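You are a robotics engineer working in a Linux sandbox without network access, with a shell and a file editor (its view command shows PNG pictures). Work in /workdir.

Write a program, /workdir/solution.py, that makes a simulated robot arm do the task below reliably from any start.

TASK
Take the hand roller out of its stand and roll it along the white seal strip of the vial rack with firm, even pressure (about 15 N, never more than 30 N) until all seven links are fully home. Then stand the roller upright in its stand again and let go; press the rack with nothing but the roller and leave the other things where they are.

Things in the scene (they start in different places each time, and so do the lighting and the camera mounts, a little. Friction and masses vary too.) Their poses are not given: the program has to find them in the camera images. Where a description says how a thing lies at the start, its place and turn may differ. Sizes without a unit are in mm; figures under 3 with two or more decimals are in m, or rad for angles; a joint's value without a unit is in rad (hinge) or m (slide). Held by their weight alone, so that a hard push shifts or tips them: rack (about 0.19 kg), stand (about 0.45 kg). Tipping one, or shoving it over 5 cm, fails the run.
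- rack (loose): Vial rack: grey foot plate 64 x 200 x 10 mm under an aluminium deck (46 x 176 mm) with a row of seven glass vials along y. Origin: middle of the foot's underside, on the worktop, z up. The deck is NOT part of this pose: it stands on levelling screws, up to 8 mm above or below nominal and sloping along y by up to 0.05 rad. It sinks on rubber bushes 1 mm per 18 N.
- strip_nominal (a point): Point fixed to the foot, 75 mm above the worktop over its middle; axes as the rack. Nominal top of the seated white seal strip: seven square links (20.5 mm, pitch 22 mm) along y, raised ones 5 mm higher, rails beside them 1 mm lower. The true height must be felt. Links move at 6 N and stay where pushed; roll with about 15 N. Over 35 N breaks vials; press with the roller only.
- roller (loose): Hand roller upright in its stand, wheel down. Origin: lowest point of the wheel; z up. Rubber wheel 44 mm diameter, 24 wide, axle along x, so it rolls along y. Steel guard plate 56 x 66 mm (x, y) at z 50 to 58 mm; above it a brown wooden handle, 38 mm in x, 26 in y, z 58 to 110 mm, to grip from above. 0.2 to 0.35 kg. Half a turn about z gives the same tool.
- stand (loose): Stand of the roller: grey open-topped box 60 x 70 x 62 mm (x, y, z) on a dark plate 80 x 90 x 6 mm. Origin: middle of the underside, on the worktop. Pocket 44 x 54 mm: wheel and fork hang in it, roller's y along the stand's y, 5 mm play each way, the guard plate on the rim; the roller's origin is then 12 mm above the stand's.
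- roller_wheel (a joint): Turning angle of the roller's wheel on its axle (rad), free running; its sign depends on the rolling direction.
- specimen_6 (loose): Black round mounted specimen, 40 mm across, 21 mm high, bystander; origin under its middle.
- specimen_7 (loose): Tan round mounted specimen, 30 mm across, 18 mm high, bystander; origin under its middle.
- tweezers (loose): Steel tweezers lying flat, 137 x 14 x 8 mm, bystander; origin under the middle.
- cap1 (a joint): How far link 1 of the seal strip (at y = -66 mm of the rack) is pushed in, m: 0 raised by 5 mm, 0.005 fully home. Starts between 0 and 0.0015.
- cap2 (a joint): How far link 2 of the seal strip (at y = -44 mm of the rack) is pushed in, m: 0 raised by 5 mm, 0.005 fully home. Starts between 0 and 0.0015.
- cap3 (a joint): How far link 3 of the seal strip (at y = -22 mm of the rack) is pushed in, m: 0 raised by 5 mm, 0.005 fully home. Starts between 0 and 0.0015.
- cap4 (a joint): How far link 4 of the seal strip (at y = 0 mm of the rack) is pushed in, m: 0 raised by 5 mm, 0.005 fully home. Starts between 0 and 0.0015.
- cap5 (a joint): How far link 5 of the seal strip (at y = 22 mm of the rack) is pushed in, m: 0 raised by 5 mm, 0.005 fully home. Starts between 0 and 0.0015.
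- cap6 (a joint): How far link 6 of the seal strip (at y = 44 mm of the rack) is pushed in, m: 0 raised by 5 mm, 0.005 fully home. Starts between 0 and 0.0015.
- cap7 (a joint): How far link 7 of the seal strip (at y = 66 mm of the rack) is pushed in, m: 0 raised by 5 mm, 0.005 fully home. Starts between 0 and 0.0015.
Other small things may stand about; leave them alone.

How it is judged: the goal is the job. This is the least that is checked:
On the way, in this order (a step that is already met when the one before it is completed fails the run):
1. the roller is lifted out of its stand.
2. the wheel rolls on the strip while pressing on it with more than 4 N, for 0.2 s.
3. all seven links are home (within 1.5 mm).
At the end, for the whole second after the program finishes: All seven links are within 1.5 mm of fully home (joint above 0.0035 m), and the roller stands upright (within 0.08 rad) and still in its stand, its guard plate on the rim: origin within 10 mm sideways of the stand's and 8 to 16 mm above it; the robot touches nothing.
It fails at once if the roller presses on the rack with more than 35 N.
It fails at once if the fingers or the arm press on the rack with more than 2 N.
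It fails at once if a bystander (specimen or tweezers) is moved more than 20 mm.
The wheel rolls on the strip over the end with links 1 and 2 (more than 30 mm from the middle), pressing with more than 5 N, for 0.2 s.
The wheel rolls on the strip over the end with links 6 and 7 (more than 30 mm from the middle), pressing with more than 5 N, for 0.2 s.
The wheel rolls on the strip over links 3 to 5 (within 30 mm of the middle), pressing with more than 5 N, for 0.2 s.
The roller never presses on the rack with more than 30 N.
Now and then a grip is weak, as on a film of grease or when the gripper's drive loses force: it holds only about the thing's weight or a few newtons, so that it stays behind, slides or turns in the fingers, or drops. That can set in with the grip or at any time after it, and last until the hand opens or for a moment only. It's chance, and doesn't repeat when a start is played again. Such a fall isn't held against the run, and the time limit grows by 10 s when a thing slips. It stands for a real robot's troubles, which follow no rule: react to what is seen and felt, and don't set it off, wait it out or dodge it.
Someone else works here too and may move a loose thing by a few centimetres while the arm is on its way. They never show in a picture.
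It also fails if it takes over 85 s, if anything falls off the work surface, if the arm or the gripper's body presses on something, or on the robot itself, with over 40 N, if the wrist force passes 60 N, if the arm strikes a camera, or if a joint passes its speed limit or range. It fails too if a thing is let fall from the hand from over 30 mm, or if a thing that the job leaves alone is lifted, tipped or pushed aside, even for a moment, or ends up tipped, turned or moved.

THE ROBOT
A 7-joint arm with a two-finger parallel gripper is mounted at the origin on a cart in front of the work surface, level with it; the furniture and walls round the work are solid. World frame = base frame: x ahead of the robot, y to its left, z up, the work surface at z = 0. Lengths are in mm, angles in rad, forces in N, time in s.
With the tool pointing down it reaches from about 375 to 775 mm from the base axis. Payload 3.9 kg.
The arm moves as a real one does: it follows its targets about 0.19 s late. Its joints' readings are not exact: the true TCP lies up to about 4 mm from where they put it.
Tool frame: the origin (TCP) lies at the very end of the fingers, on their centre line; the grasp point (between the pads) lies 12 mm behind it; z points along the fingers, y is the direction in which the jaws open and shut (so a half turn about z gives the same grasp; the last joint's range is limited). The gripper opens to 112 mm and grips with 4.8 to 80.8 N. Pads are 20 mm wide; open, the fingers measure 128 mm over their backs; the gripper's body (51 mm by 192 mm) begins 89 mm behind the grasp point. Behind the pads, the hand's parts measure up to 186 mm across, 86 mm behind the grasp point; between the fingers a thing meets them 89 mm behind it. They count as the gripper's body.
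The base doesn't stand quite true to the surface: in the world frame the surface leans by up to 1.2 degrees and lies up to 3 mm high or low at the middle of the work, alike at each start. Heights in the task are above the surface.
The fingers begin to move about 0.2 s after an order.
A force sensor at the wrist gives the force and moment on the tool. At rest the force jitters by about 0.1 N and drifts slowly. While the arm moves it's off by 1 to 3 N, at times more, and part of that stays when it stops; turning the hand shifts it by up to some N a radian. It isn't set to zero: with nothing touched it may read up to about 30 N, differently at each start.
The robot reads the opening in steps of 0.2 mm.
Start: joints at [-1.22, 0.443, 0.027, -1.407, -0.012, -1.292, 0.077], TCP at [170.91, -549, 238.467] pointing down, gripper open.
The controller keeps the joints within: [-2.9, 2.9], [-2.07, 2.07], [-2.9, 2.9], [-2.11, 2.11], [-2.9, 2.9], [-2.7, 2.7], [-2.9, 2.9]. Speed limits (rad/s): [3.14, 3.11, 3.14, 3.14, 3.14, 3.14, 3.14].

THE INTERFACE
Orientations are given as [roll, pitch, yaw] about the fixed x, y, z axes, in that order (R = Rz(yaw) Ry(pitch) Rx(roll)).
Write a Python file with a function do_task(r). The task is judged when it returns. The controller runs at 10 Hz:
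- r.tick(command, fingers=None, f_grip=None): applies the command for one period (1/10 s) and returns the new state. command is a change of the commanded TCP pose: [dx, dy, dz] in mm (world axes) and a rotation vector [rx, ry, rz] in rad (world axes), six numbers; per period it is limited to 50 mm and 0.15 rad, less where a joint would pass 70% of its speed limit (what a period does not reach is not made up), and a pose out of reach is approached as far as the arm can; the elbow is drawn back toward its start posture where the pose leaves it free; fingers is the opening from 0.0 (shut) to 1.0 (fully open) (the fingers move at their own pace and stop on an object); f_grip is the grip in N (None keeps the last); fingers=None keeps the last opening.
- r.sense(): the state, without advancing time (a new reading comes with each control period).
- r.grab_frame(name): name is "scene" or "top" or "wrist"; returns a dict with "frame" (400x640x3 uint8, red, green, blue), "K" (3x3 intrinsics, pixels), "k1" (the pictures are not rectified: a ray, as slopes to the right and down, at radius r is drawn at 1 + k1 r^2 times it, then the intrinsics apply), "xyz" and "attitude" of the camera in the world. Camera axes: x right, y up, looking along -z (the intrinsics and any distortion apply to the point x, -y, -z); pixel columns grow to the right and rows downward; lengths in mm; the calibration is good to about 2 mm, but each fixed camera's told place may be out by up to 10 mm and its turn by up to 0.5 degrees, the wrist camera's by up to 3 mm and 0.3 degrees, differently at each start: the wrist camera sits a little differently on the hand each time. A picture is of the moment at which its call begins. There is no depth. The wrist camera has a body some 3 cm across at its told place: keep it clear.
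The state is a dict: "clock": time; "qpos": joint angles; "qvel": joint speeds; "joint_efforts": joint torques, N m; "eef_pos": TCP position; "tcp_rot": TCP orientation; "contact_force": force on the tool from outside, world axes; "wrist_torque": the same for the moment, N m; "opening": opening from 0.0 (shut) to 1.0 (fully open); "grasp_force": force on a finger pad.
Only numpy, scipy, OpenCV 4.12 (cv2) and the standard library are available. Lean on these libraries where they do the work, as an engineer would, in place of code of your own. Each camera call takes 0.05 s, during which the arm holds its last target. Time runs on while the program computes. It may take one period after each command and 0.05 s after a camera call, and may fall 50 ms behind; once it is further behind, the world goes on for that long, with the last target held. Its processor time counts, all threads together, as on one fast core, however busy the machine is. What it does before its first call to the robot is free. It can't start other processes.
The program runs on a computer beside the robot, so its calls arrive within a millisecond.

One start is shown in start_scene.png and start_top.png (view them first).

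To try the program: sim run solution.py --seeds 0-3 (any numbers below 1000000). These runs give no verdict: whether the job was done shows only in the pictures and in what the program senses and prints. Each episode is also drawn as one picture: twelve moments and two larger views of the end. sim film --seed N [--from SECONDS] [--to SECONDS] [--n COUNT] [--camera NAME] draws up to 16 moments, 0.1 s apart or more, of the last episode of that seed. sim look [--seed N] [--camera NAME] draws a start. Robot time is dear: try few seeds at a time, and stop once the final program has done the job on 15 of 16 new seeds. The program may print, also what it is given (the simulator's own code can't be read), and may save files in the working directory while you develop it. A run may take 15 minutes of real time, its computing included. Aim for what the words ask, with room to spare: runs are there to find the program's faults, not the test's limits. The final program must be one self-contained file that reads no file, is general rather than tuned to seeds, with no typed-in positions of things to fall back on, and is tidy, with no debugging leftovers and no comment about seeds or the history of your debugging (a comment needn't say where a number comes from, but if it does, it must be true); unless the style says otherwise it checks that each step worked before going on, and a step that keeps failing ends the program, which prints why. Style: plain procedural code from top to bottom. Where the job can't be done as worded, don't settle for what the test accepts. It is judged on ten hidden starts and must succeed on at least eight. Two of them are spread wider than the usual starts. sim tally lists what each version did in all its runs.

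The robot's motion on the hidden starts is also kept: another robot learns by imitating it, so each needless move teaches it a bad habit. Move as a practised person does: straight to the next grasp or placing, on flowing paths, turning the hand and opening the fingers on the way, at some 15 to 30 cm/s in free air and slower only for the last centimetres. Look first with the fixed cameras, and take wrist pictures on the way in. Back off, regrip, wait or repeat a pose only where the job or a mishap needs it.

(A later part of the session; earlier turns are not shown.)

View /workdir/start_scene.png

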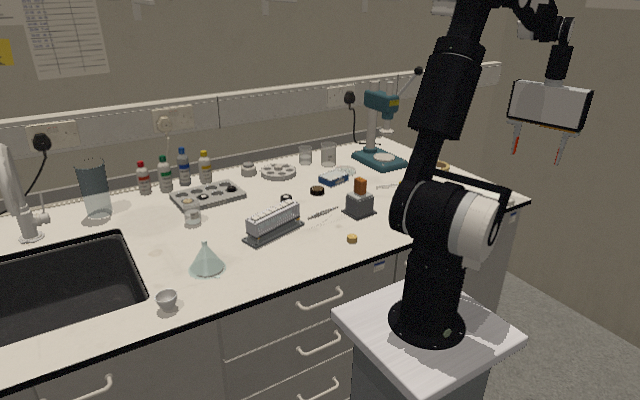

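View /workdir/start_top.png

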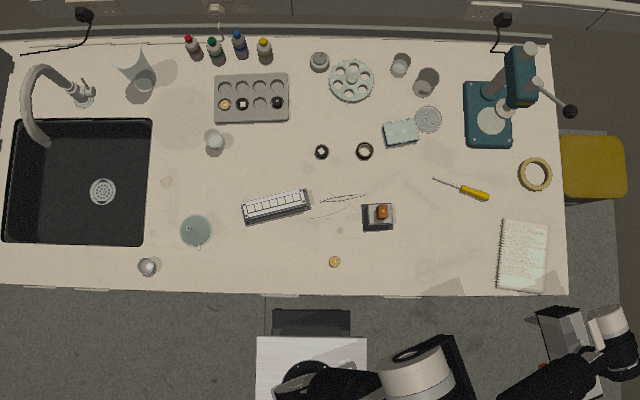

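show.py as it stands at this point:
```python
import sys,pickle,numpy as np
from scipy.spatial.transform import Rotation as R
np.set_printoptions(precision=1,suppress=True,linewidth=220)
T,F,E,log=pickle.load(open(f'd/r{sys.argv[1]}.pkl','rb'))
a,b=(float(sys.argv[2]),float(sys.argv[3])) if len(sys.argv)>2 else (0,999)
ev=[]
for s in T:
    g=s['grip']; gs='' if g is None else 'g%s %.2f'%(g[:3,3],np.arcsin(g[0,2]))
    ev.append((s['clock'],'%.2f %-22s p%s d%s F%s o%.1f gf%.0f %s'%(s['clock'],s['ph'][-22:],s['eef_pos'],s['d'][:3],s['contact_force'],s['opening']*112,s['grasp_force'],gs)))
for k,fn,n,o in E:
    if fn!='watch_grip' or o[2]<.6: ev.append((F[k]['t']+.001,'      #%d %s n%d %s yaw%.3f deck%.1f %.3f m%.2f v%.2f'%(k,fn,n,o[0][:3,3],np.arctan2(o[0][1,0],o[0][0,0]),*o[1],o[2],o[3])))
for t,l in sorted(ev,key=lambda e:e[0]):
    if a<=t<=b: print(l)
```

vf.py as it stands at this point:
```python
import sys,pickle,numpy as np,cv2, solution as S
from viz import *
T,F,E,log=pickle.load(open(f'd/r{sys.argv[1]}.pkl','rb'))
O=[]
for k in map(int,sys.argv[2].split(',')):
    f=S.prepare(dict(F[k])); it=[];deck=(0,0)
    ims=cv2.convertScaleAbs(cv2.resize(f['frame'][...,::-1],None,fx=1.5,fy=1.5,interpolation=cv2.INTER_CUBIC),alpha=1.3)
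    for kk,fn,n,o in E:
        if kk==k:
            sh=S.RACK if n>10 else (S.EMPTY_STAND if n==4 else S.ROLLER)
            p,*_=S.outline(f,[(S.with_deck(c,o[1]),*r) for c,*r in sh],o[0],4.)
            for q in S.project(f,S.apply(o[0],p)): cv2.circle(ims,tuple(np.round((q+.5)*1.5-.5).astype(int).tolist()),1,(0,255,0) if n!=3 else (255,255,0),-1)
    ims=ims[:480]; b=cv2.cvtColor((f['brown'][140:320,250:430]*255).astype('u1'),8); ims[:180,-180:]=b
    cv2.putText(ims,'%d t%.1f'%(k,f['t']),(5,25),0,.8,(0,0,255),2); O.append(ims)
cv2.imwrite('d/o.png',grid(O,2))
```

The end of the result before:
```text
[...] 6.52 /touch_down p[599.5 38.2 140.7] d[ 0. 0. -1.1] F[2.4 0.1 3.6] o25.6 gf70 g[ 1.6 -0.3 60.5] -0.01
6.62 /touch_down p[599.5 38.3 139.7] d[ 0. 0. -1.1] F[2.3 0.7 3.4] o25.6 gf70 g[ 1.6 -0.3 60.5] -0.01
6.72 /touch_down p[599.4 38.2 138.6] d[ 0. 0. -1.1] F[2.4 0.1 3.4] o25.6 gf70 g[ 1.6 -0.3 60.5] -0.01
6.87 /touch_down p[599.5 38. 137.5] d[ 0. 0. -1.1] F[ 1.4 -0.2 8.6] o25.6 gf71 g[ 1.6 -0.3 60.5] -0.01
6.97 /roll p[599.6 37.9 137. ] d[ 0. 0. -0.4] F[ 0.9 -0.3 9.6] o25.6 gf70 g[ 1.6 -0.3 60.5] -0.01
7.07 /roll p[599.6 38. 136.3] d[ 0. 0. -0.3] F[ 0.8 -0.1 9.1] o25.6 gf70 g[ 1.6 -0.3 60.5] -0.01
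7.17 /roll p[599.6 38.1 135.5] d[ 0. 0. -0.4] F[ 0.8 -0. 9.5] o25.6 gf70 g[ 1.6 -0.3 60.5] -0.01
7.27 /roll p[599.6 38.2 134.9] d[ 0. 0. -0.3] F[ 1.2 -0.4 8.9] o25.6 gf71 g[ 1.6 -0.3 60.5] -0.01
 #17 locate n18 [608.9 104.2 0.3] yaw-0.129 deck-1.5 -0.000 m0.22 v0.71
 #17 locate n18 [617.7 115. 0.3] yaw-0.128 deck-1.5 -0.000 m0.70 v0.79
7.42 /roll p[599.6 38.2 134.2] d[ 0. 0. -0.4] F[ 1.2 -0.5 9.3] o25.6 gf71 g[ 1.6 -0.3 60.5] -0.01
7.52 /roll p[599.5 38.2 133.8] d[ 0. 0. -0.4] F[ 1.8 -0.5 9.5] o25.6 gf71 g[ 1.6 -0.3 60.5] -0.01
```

```bash
cd /workdir; cat > t5.py <<'E'
import pickle,numpy as np,sys
np.set_printoptions(precision=1,suppress=True,linewidth=220)
for k in sys.argv[1:]:
    T,F,E,log=pickle.load(open(f'd/r{k}.pkl','rb')); print(k)
    c=T[0]['cmd'][:3,3].copy(); ph=None
    for i,s in enumerate(T[:-1]):
        c+=s['d'][:3]
        if T[i+1]['ph']!=s['ph'] and 'stop' not in s['ph']+T[i+1]['ph']: print('  %.1f %-28s'%(s['clock'],s['ph']),'eef-sum',s['eef_pos']-c,'book-sum',T[i+1]['cmd'][:3,3]-c)
E
python3 t5.py 11 13 10; python3 show.py 12 5.5 13 | grep n18; python3 show.py 11 0.5 3.2 | grep '#'; python3 vf.py 12 3,4,14,16; cp d/o.png d/o2.png;  python3 vf.py 11 1,2,3,4
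```

View /workdir/d/o.png

View /workdir/d/o2.png

```text
11
  3.1 take_roller                  eef-sum [ 0.6 -1.3  4. ] book-sum [0. 0. 0.]
  3.7 take_roller/close_on         eef-sum [ 1.1 -0.6  4. ] book-sum [0. 0. 0.]
  4.1 press_strip/lift_off         eef-sum [ -2.2  -0.1 -15.4] book-sum [0. 0. 0.]
  6.2 press_strip/carry            eef-sum [ -0.8 -11.7  23.2] book-sum [0. 0. 0.]
  7.6 press_strip/touch_down       eef-sum [ 0.1 -0.3  2.8] book-sum [0. 0. 0.]
  13.7 press_strip/roll             eef-sum [-0.8 -5.9  0.4] book-sum [0. 0. 0.]
  14.1 put_back/lift_off            eef-sum [ -1.7  -2.  -15.3] book-sum [0. 0. 0.]
  16.6 put_back/carry               eef-sum [ 0.9 -1.2 10.1] book-sum [0. 0. 0.]
  18.4 put_back/seat_roller         eef-sum [ 0.5 -0.4  2.6] book-sum [0. 0. 0.]
  18.7 put_back/seat_roller/let_go  eef-sum [ 0.4 -0.5  1.2] book-sum [0. 0. 0.]
13
  4.2 take_roller                  eef-sum [ 1.7 -0.7  7.1] book-sum [0. 0. 0.]
  4.8 take_roller/close_on         eef-sum [-1.7 -0.8 -0.5] book-sum [0. 0. 0.]
  5.3 press_strip/lift_off         eef-sum [ -0.9  -0.5 -14.7] book-sum [0. 0. 0.]
  7.3 press_strip/carry            eef-sum [ 1.5  4.3 18.7] book-sum [0. 0. 0.]
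  8.3 press_strip/touch_down       eef-sum [-0.1 -1.2  2.8] book-sum [0. 0. 0.]
  31.0 back_off/lift_off            eef-sum [ -3.2   0.7 -17.5] book-sum [0. 0. 0.]
  31.2 back_off                     eef-sum [ -1.4   0.2 -15.2] book-sum [0. 0. 0.]
  31.3 press_strip/lift_off         eef-sum [ -1.    0.1 -13.1] book-sum [0. 0. 0.]
  31.9 press_strip/carry            eef-sum [ 0.7 -0.3  7.6] book-sum [0. 0. 0.]
  33.6 press_strip/touch_down       eef-sum [ 0.3 -0.2  3. ] book-sum [0. 0. 0.]
  56.1 back_off/lift_off            eef-sum [ -3.2   1.6 -16.9] book-sum [0. 0. 0.]
  56.3 back_off                     eef-sum [ -0.5   1.6 -12.2] book-sum [0. 0. 0.]
  56.4 press_strip/lift_off         eef-sum [ -0.3   0.8 -11.3] book-sum [0. 0. 0.]
  56.9 press_strip/carry            eef-sum [ 6.8  8.2 13.9] book-sum [0. 0. 0.]
  58.6 press_strip/touch_down       eef-sum [-0.5 -1.2  3.4] book-sum [0. 0. 0.]
  61.6 press_strip/roll             eef-sum [-1.2 -5.4 -0.3] book-sum [0. 0. 0.]
  62.0 put_back/lift_off            eef-sum [ -4.5  -3.3 -17.2] book-sum [0. 0. 0.]
  64.2 put_back/carry               eef-sum [-0.4  3.4 20.6] book-sum [0. 0. 0.]
10
  4.1 take_roller                  eef-sum [ 1.4 -0.4  4.6] book-sum [0. 0. 0.]
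  4.7 take_roller/close_on         eef-sum [-0.8 -0.9  0.2] book-sum [0. 0. 0.]
  5.1 press_strip/lift_off         eef-sum [ -0.6  -0.2 -14. ] book-sum [0. 0. 0.]
  7.4 press_strip/carry            eef-sum [-0.7 10.  21.1] book-sum [0. 0. 0.]
  8.6 press_strip/touch_down       eef-sum [ 0.  -0.4  2.8] book-sum [0. 0. 0.]
  14.9 press_strip/roll             eef-sum [ 1.   5.5 -0.8] book-sum [0. 0. 0.]
  15.3 put_back/lift_off            eef-sum [ -1.1   2.  -14.8] book-sum [0. 0. 0.]
  17.9 put_back/carry               eef-sum [-3.6 -1.2 22.6] book-sum [0. 0. 0.]
  19.5 put_back/seat_roller         eef-sum [-0.9 -0.9  1.9] book-sum [0. 0. 0.]
  19.8 put_back/seat_roller/let_go  eef-sum [-0.7 -2.   1.5] book-sum [0. 0. 0.]
      #13 locate n18 [ 453.6 -300.6   -1.1] yaw-0.112 deck0.6 0.002 m0.27 v1.00
      #13 locate n18 [ 456.4 -318.8    2.1] yaw-0.117 deck-1.6 -0.008 m0.86 v1.00
      #14 locate n18 [ 456.5 -316.2    3. ] yaw-0.117 deck-1.8 -0.024 m0.84 v1.00
      #15 locate n18 [ 456.2 -313.4    3.5] yaw-0.114 deck-1.5 -0.035 m0.78 v1.00
      #16 locate n18 [ 455.8 -311.3    3.2] yaw-0.116 deck0.2 -0.030 m0.71 v0.84
      #17 locate n18 [ 455.3 -310.5    3.1] yaw-0.113 deck0.2 -0.030 m0.74 v0.69
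      #18 locate n18 [ 455.2 -310.4    3.1] yaw-0.116 deck0.2 -0.030 m0.74 v0.68
      #19 locate n18 [ 455.2 -310.     3.1] yaw-0.113 deck0.2 -0.030 m0.71 v0.69
      #19 locate n18 [ 455.6 -306.2    3.2] yaw-0.113 deck0.2 -0.030 m0.66 v0.75
      #20 locate n18 [ 455.  -309.6    3.1] yaw-0.115 deck0.2 -0.030 m0.65 v0.78
      #20 locate n18 [ 455.4 -306.1    3.1] yaw-0.114 deck0.2 -0.030 m0.63 v0.77
      #21 locate n18 [ 455.  -309.3    3.1] yaw-0.115 deck0.2 -0.030 m0.65 v0.75
      #21 locate n18 [ 455.4 -306.     3.1] yaw-0.115 deck0.2 -0.030 m0.64 v0.77
      #22 locate n18 [ 455.  -309.     3.1] yaw-0.118 deck0.2 -0.030 m0.63 v0.77
      #23 locate n18 [ 454.9 -308.8    3.1] yaw-0.116 deck0.2 -0.030 m0.61 v0.77
      #24 locate n18 [ 454.7 -308.3    3.1] yaw-0.116 deck0.2 -0.030 m0.60 v0.76
      #24 locate n18 [ 455.1 -305.2    3.1] yaw-0.118 deck0.2 -0.030 m0.64 v0.71
      #25 locate n18 [ 455.  -304.6    3.1] yaw-0.119 deck0.2 -0.030 m0.63 v0.68
      #25 locate n18 [ 455.1 -301.7    3.1] yaw-0.113 deck0.2 -0.030 m0.58 v0.70
      #1 locate n4 [ 558.5 -233.7    0.2] yaw-0.182 deck0.0 0.000 m0.21 v1.00
      #1 locate n4 [ 570.5 -226.4   -1.6] yaw-0.193 deck0.0 0.000 m0.53 v1.00
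      #1 fit_roller n2 [ 570.5 -223.     9.9] yaw-0.201 deck0.0 0.000 m0.28 v1.00
      #1 fit_roller n3 [ 570.1 -222.4   10. ] yaw-0.200 deck0.0 0.000 m0.38 v1.00
      #2 locate n4 [ 571.  -225.5   -2.1] yaw-0.188 deck0.0 0.000 m0.57 v1.00
      #2 fit_roller n2 [ 570.5 -225.1    8.9] yaw-0.197 deck0.0 0.000 m0.34 v1.00
      #2 fit_roller n3 [ 570.4 -225.4    8.7] yaw-0.197 deck0.0 0.000 m0.41 v1.00
      #3 locate n4 [ 571.9 -229.3   -3.8] yaw-0.213 deck0.0 0.000 m0.68 v1.00
      #3 fit_roller n2 [ 570.  -228.3    7.3] yaw-0.215 deck0.0 0.000 m0.32 v1.00
      #3 fit_roller n3 [ 569.8 -228.5    7.1] yaw-0.215 deck0.0 0.000 m0.38 v1.00
      #4 locate n4 [ 570.9 -231.8   -3.9] yaw-0.211 deck0.0 0.000 m0.63 v1.00
      #4 fit_roller n2 [ 568.1 -230.3    6.5] yaw-0.220 deck0.0 0.000 m0.69 v1.00
      #4 fit_roller n3 [ 567.8 -230.8    6.3] yaw-0.221 deck0.0 0.000 m0.49 v1.00
      #5 locate n4 [ 569.6 -232.8   -2. ] yaw-0.209 deck0.0 0.000 m0.78 v1.00
      #5 locate n4 [ 569.6 -232.8   -1.7] yaw-0.208 deck0.0 0.000 m0.75 v1.00
      #5 fit_roller n2 [ 566.7 -232.4    8.9] yaw-0.206 deck0.0 0.000 m0.98 v1.00
      #5 fit_roller n3 [ 567.  -232.4    8.7] yaw-0.206 deck0.0 0.000 m0.89 v1.00
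      #6 locate n4 [ 569.3 -232.9   -0.8] yaw-0.208 deck0.0 0.000 m0.80 v0.97
      #6 fit_roller n2 [ 566.3 -232.4    9.8] yaw-0.207 deck0.0 0.000 m0.81 v1.00
      #6 fit_roller n3 [ 566.2 -232.4    9.7] yaw-0.204 deck0.0 0.000 m0.72 v0.97
```

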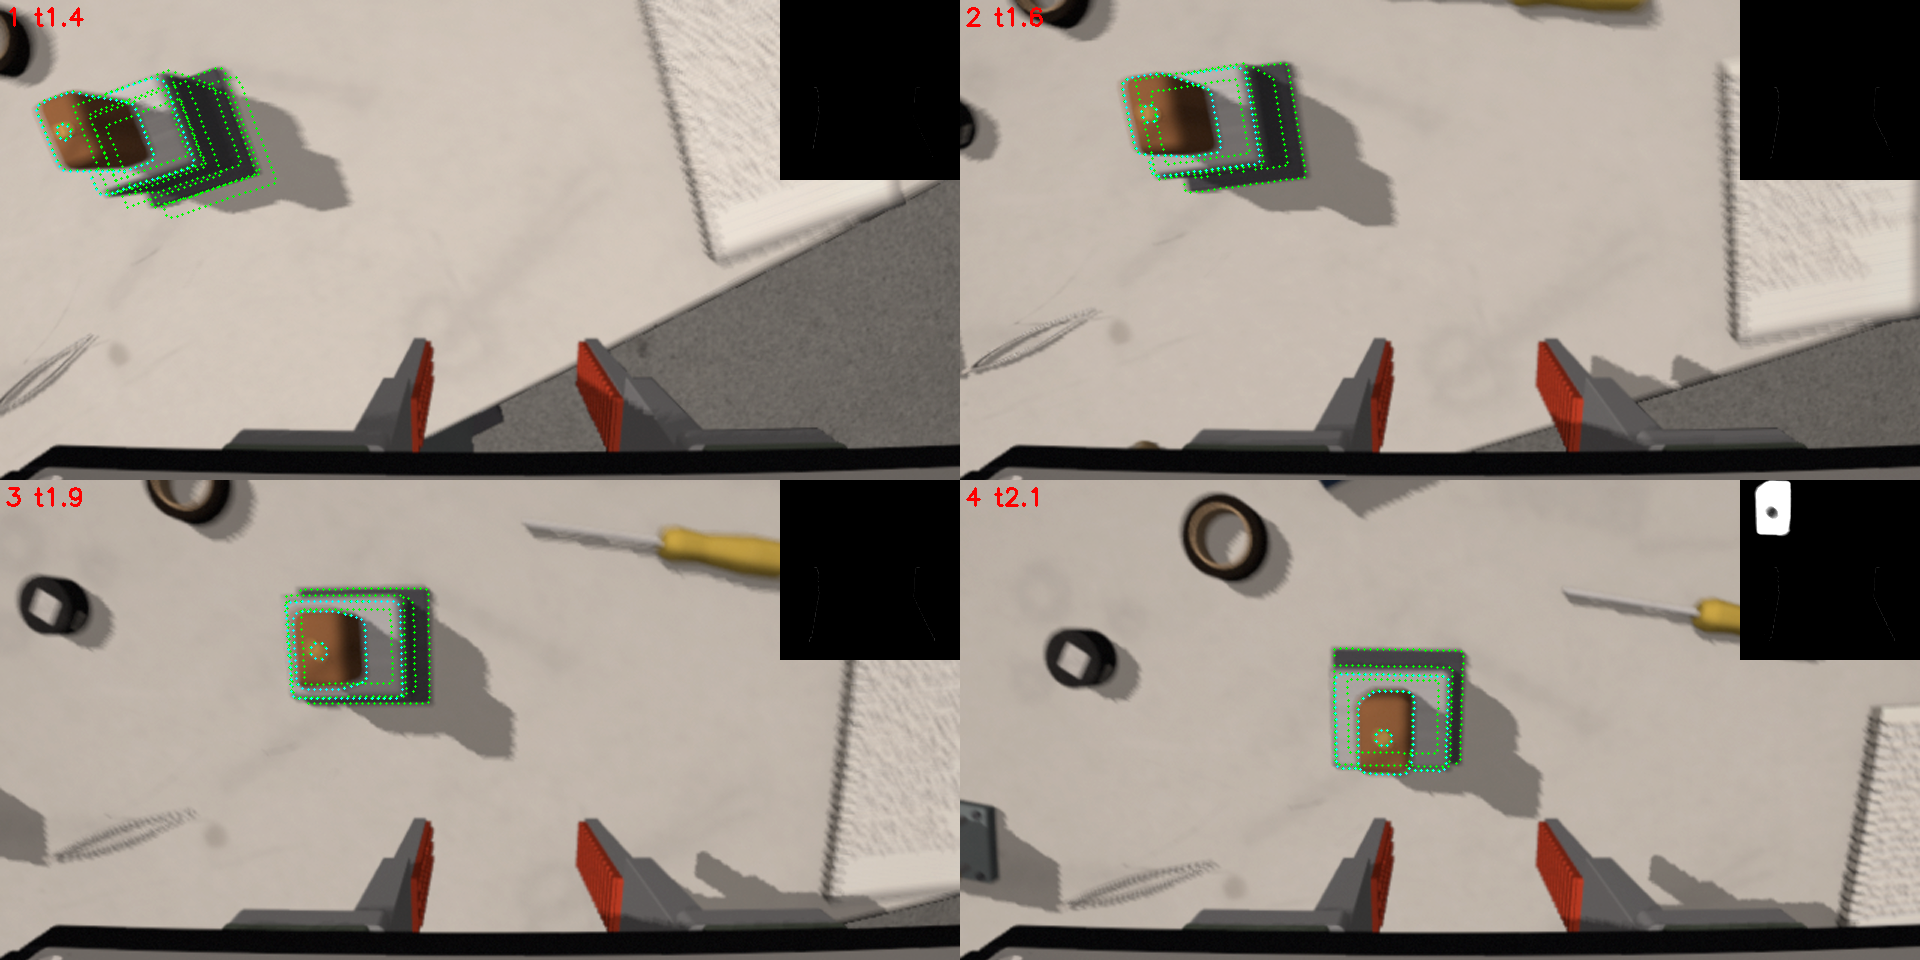

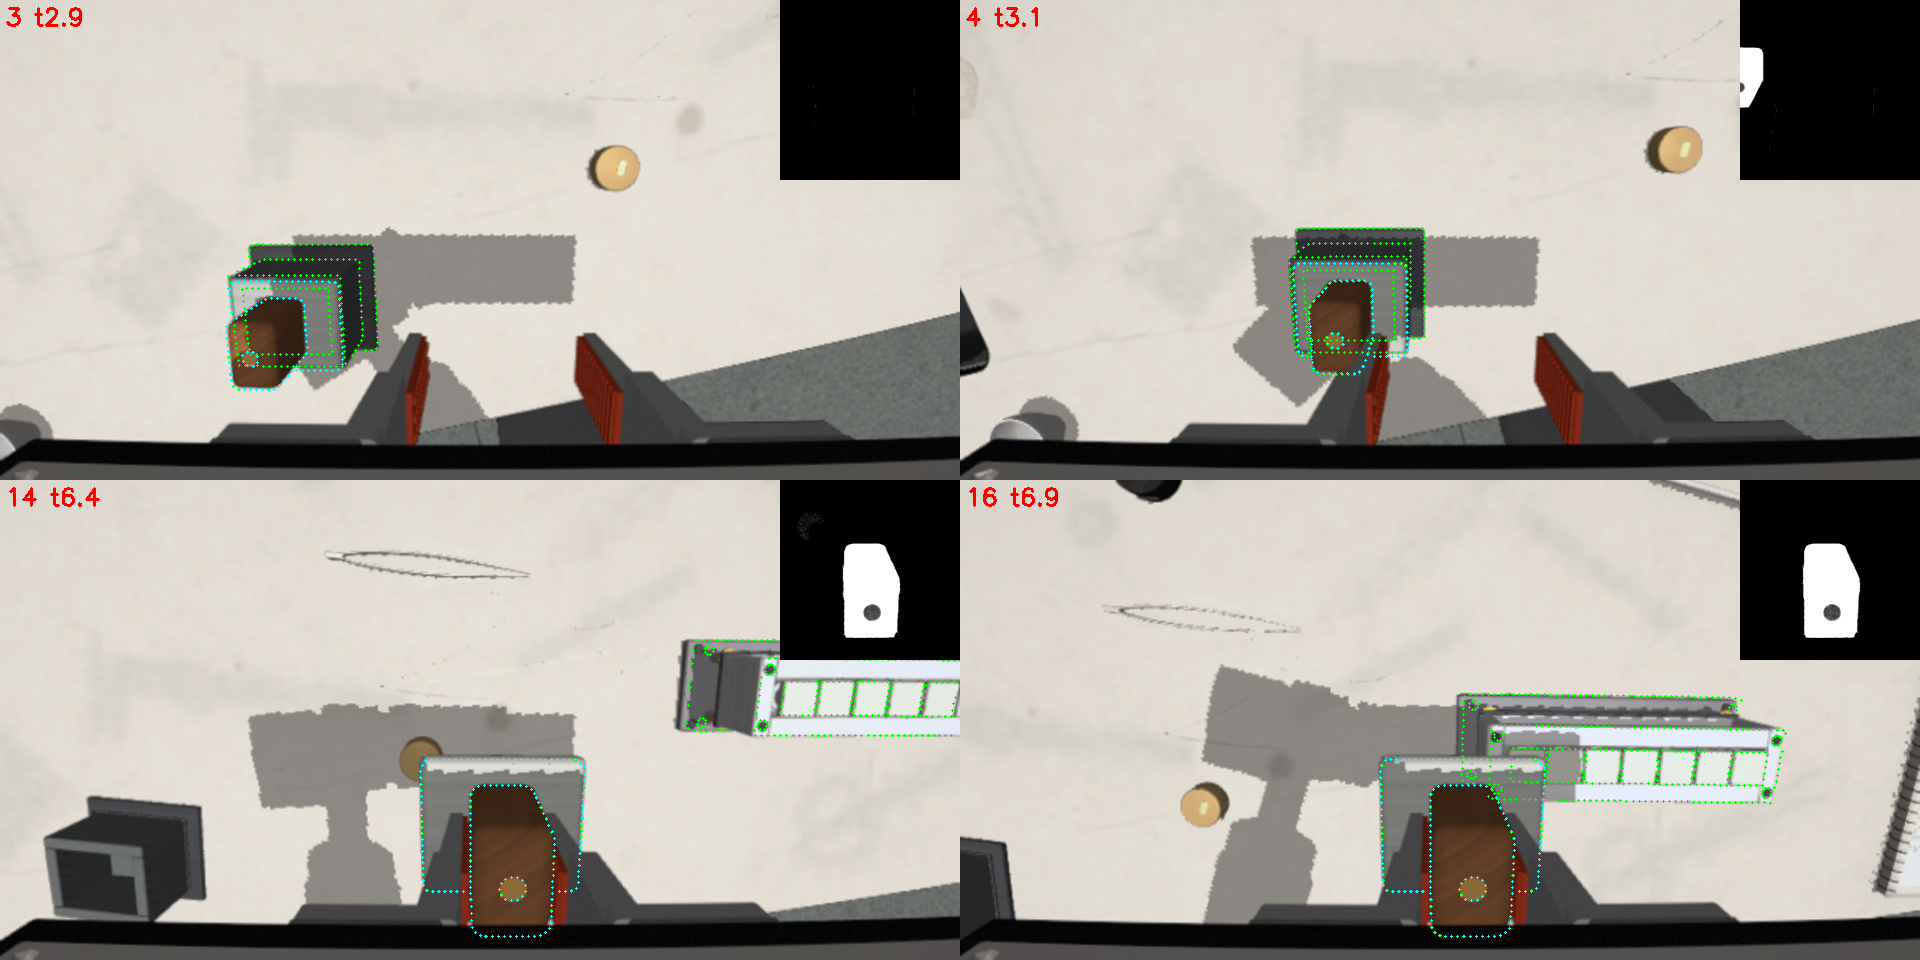

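```bash
cd /workdir; cat > t6.py <<'E'
import pickle,numpy as np,sys, solution as S
np.set_printoptions(precision=1,suppress=True,linewidth=220)
def hp(s): return S.hand_pose({'state':s})
def mk(T,F,k,tau):
    i=max(j for j,s in enumerate(T) if s['clock']<=F[k]['t']+1e-6)
    f=S.prepare(dict(F[k])); H=hp(T[i]); H0=hp(T[i-1]); a=tau/(T[i]['clock']-T[i-1]['clock'])
    H1=S.moved(H,a*(H0-H)[:3,3],a*S.turn_between(H,H0)); D=H1@np.linalg.inv(H)
    f['xyz']=S.apply(D,f['xyz']); f['R']=D[:3,:3]@f['R']; f['hand']=H1; f['hidden'][296:]=1
    if T[i]['grip'] is not None:
        for c in (S.HANDLE,S.GUARD,S.WHEEL): S.paint(f['hidden'],S.project(f,S.apply(H1@T[i]['grip'],c)),3)
    S.hide_hand(f,T[i]['opening']*112); return f,T[i]
def rackA(f,P,deck):
    return S.locate(f,S.RACK,P,[5,5,2.5,.004,.015,.1,3,.02],deck,45)
def rackB(f,P,deck):
    return S.locate(f,S.RACK,P,[5,5,2.5,.004,.015,.1,4,.015],deck,45,reaches=(12,12,8,5,3,2))
def rackC(f,P,deck):
    sl=[5,5,2.5,.004,.015,.1,3,.02]
    o=S.locate(f,S.RACK,P,sl,deck,45); ray=f['xyz']-S.apply(o[0],[0,0,75]); ray/=ray[2]
    c=[o]+[S.fit(f,S.RACK,S.pose([*(ray[:2]*d),0])@o[0],sl,(o[1][0]+d,0)) for d in(-6,6)]
    return max(c,key=lambda o:o[2])
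if __name__=='__main__':
  runs={k:pickle.load(open(f'd/r{k}.pkl','rb')) for k in (2,3,4,5,6,8,9,10,11,12,13)}
  for fn,tau in ((rackA,0),(rackA,.02),(rackB,0),(rackB,.012),(rackB,.025),(rackC,.02)):
    ez=[];es=[];ey=[]
    for sd,(T,F,E,log) in runs.items():
        L=np.array(log); m=abs(L[:,1])<62
        R=[s for s in T if L[m,0].min()+1.5<=s['clock']<=min(L[m,0].max(),L[m,0].min()+9) and s['grip'] is not None]
        t0=[s['clock'] for s in T if s['ph'] in('roll_strip','press_strip/touch_down')][0]
        ks=sorted({k for k,f_,n,o in E if n==18 and k>0 and F[k]['t']<t0})
        P=T[0]['rack'];deck=np.zeros(2);ys=[]
        for k in ks:
            f,s=mk(T,F,k,tau); o=fn(f,P,deck)
            if o[2]>.42 and o[3]>.55: P,deck=o[:2]; ys.append(S.apply(P,[0,0,75])[1])
        Y=np.array([S.apply(np.linalg.inv(P),s['eef_pos']-[0,0,s['grip'][2,3]])[1:3] for s in R]); p=np.polyfit(*Y.T,1); y0=66*np.sign(Y[0,0])
        ez.append(75+deck[0]+deck[1]*y0-np.polyval(p,y0)-.8); es.append((deck[1]-p[0])*100); ey.append(ys[-1]-ys[-3] if len(ys)>2 else 0)
    print(fn.__name__,tau,'dz',np.array(ez),'%.1f %.1f'%(np.mean(ez),np.std(ez)),'\n    slope',np.array(es),'%.1f'%np.std(es),'dy',np.array(ey))
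  for tau in (0,.02):
   print('stand tau',tau)
   for sd,(T,F,E,log) in runs.items():
    t0=[s['clock'] for s in T if s['ph'].startswith('put_back/carry')][0]; t1=[s['clock'] for s in T if s['ph'].startswith('put_back/carry')][-1]
    P=[s for s in T if s['clock']==t0][0]['stand'];out=[]
    for k in sorted({k for k,f_,n,o in E if n==4 and t0<=F[k]['t']<=t1}):
        f,s=mk(T,F,k,tau); P,_,m,v=S.fit(f,S.EMPTY_STAND,P,[5,5,2.5,.005,.012,.1],reaches=(10,6,4,2.5,2)); out.append('%s %.3f'%(S.apply(P,[0,0,62]),P[2,0]))
    print(sd,*out,'old',T[-1]['stand'][:3,3])
E
python3 t6.py
```

```text
rackA 0 dz [ 3.2 -1.6  2.7  0.9 -0.6  0.7  0.4 -0.6  2.1 -9.7 -0.6] -0.3 3.3 
    slope [-0.5 -0.6  0.7 -1.2 -1.   1.5  0.7 -0.8  0.9 -4.6 -3.7] 1.8 dy [ 1.5 -1.  -1.3  1.6  0.  -0.2 -0.5  1.  -1.3  5.1  1.5]
rackA 0.02 dz [ 2.1 -1.9  2.8  1.1 -1.6  2.5  0.7 -0.6  2.  -7.9 -0.4] -0.1 2.9 
    slope [-0.1 -1.   0.7 -1.2 -1.1  0.5  0.5 -0.8  0.7 -4.5 -3.8] 1.7 dy [-2.2 -0.8 -0.3  0.7  0.   1.7  3.4 -0.2 -0.2  5.5 -0.1]
rackB 0 dz [ 2.7 -1.4  2.8  1.2 -0.4  1.9  1.5 -0.4  2.  -1.7  0.2] 0.8 1.5 
    slope [-0.3 -0.6  0.7 -1.1 -0.9  0.7  0.1 -0.7  1.  -2.  -3.4] 1.2 dy [ 1.1 -0.9 -1.1  1.5  0.   0.5 -0.1  1.1 -1.3  7.7  1.5]
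rackB 0.012 dz [ 2.2 -1.7  2.6  1.4 -0.5  0.4  1.9 -0.4  1.8 -1.9  0.2] 0.5 1.5 
    slope [-0.2 -0.8  0.8 -1.1 -1.   1.5  0.1 -0.8  0.8 -2.1 -3.4] 1.3 dy [-1.1 -0.8 -0.7  1.   0.   0.7  2.2  0.4 -0.6  7.4  0.5]
rackB 0.025 dz [ 1.6 -1.9  2.7  1.5 -0.9  0.1  1.6 -0.5  2.   2.2  0.4] 0.8 1.4 
    slope [-0.  -0.9  0.8 -1.1 -1.1  1.6  0.1 -0.8  0.8 -0.1 -3.5] 1.3 dy [-3.2 -0.8 -0.   0.4  0.   1.3  4.8 -0.4 -0.1 -0.3 -0.4]
rackC 0.02 dz [-0.2 -1.8  3.2  1.1 -2.9  0.7 -1.6 -1.7 -1.7  0.2 -0.7] -0.5 1.7 
    slope [ 0.7 -0.7  0.6 -1.2 -2.   1.6  2.2 -1.2  2.2 -1.1 -3.9] 1.8 dy [-1.9 -0.9 -0.2  0.7  0.   0.   3.1  0.   0.3  7.7  0.1]
stand tau 0
2 [ 546.1 -105.6   65. ] 0.013 [ 545.2 -105.7   64.4] 0.018 [ 544.8 -104.8   64.5] 0.020 [ 544.7 -103.9   64.8] 0.021 old [ 545.8 -104.3    3.1]
3 [518.7  58.   65.3] 0.012 [519.   57.8  65.2] 0.017 [519.6  57.5  65.4] 0.020 [520.2  57.4  65.9] 0.020 [520.4  57.2  65.4] 0.020 old [521.6  56.8   4.7]
4 [ 518.1 -283.4   64.1] 0.008 [ 517.  -283.3   63.5] 0.015 [ 516.4 -282.5   63.8] 0.019 [ 515.7 -282.    64. ] 0.023 old [ 517.1 -282.2    2.8]
5 [454.6 222.2  60.3] 0.009 [454.7 221.9  60.2] 0.018 [455.1 221.6  60.6] 0.023 [455.2 221.3  60.6] 0.026 old [456.5 220.9  -0.4]
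6 [586.1 104.5  66.7] 0.009 [586.5 103.6  67.5] 0.009 [586.5 102.6  69. ] 0.017 [587.  102.3  67.9] 0.018 old [588.  102.3   6.7]
8 [ 436.6 -106.9   62.2] 0.009 [ 436.8 -105.9   62. ] 0.013 [ 437.  -104.8   62. ] 0.016 [ 437.4 -103.7   62.5] 0.021 old [ 438.7 -103.7    1. ]
9 [ 505.2 -266.8   65.9] 0.006 [ 504.3 -266.3   65.6] 0.015 [ 504.  -265.7   65.9] 0.021 [ 503.6 -265.    66. ] 0.022 old [ 504.7 -265.     5. ]
10 [488.4 219.3  61.8] 0.015 [488.7 219.3  61.2] 0.021 [489.  218.6  61.1] 0.020 [489.5 217.6  62.3] 0.021 [489.7 217.5  61.6] 0.023 old [491.  217.3   0.3]
11 [ 570.5 -236.6   64.6] 0.011 [ 569.5 -237.3   67.1] 0.015 [ 569.5 -236.4   67.6] 0.015 [ 568.8 -236.    67.1] 0.015 [ 569.1 -234.    67.1] 0.013 old [ 569.6 -234.1    4.4]
12 [395.2 213.7  61.9] 0.006 [395.6 213.2  62. ] 0.012 [396.1 212.6  62.5] 0.012 [396.2 212.5  62.6] 0.020 old [397.3 212.2   1.4]
13 [653.6 218.7  65.7] 0.013 [653.8 217.8  66.3] 0.017 [654.1 217.1  67.1] 0.019 [654.2 216.7  66.8] 0.021 old [655.1 216.2   6.4]
stand tau 0.02
2 [ 544.8 -102.5   63.9] 0.011 [ 545.5 -100.7   63.9] 0.018 [545.1 -99.7  64.3] 0.020 [545.1 -99.6  64.8] 0.021 old [ 545.8 -104.3    3.1]
3 [515.2  55.1  63.9] 0.011 [516.3  52.7  64.8] 0.018 [517.8  52.2  65.4] 0.020 [519.9  52.7  65.9] 0.020 [520.   54.9  66. ] 0.020 old [521.6  56.8   4.7]
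4 [ 519.4 -278.6   63.9] 0.009 [ 518.4 -278.3   63.4] 0.016 [ 518.2 -277.5   63.8] 0.019 [ 516.7 -278.5   64.1] 0.023 old [ 517.1 -282.2    2.8]
5 [454.9 216.9  59.9] 0.008 [455.1 216.6  60.2] 0.018 [455.2 216.2  60.4] 0.022 [455.7 218.4  60.6] 0.026 old [456.5 220.9  -0.4]
6 [584.9  99.3  66.4] 0.009 [583.9  99.   67.4] 0.009 [583.9  98.1  68.9] 0.018 [585.2  99.1  67.8] 0.017 old [588.  102.3   6.7]
8 [ 438.9 -102.8   61.9] 0.009 [ 439.4 -101.4   62. ] 0.013 [ 439.7 -100.3   62. ] 0.016 [ 439.1 -100.9   62.5] 0.020 old [ 438.7 -103.7    1. ]
9 [ 509.7 -263.    65.5] 0.007 [ 507.9 -261.7   65.3] 0.016 [ 505.4 -260.7   65.8] 0.021 [ 504.5 -260.8   65.9] 0.022 old [ 504.7 -265.     5. ]
10 [486.8 214.7  61.3] 0.016 [487.  214.4  61. ] 0.022 [487.6 213.5  61.1] 0.020 [488.1 212.8  62.3] 0.021 [489.1 215.   62.1] 0.023 old [491.  217.3   0.3]
11 [ 570.1 -232.3   63.9] 0.009 [ 569.4 -233.    66.3] 0.014 [ 569.1 -231.    67.2] 0.015 [ 569.  -232.1   66.9] 0.015 [ 568.6 -232.5   67.4] 0.014 old [ 569.6 -234.1    4.4]
12 [395.4 208.5  61.8] 0.006 [395.9 207.9  62. ] 0.012 [396.2 207.2  62.4] 0.012 [396.7 209.4  62.7] 0.020 old [397.3 212.2   1.4]
13 [651.9 213.8  65.5] 0.014 [652.1 212.8  66.2] 0.017 [652.5 212.2  66.9] 0.019 [653.3 213.7  66.9] 0.021 old [655.1 216.2   6.4]
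```

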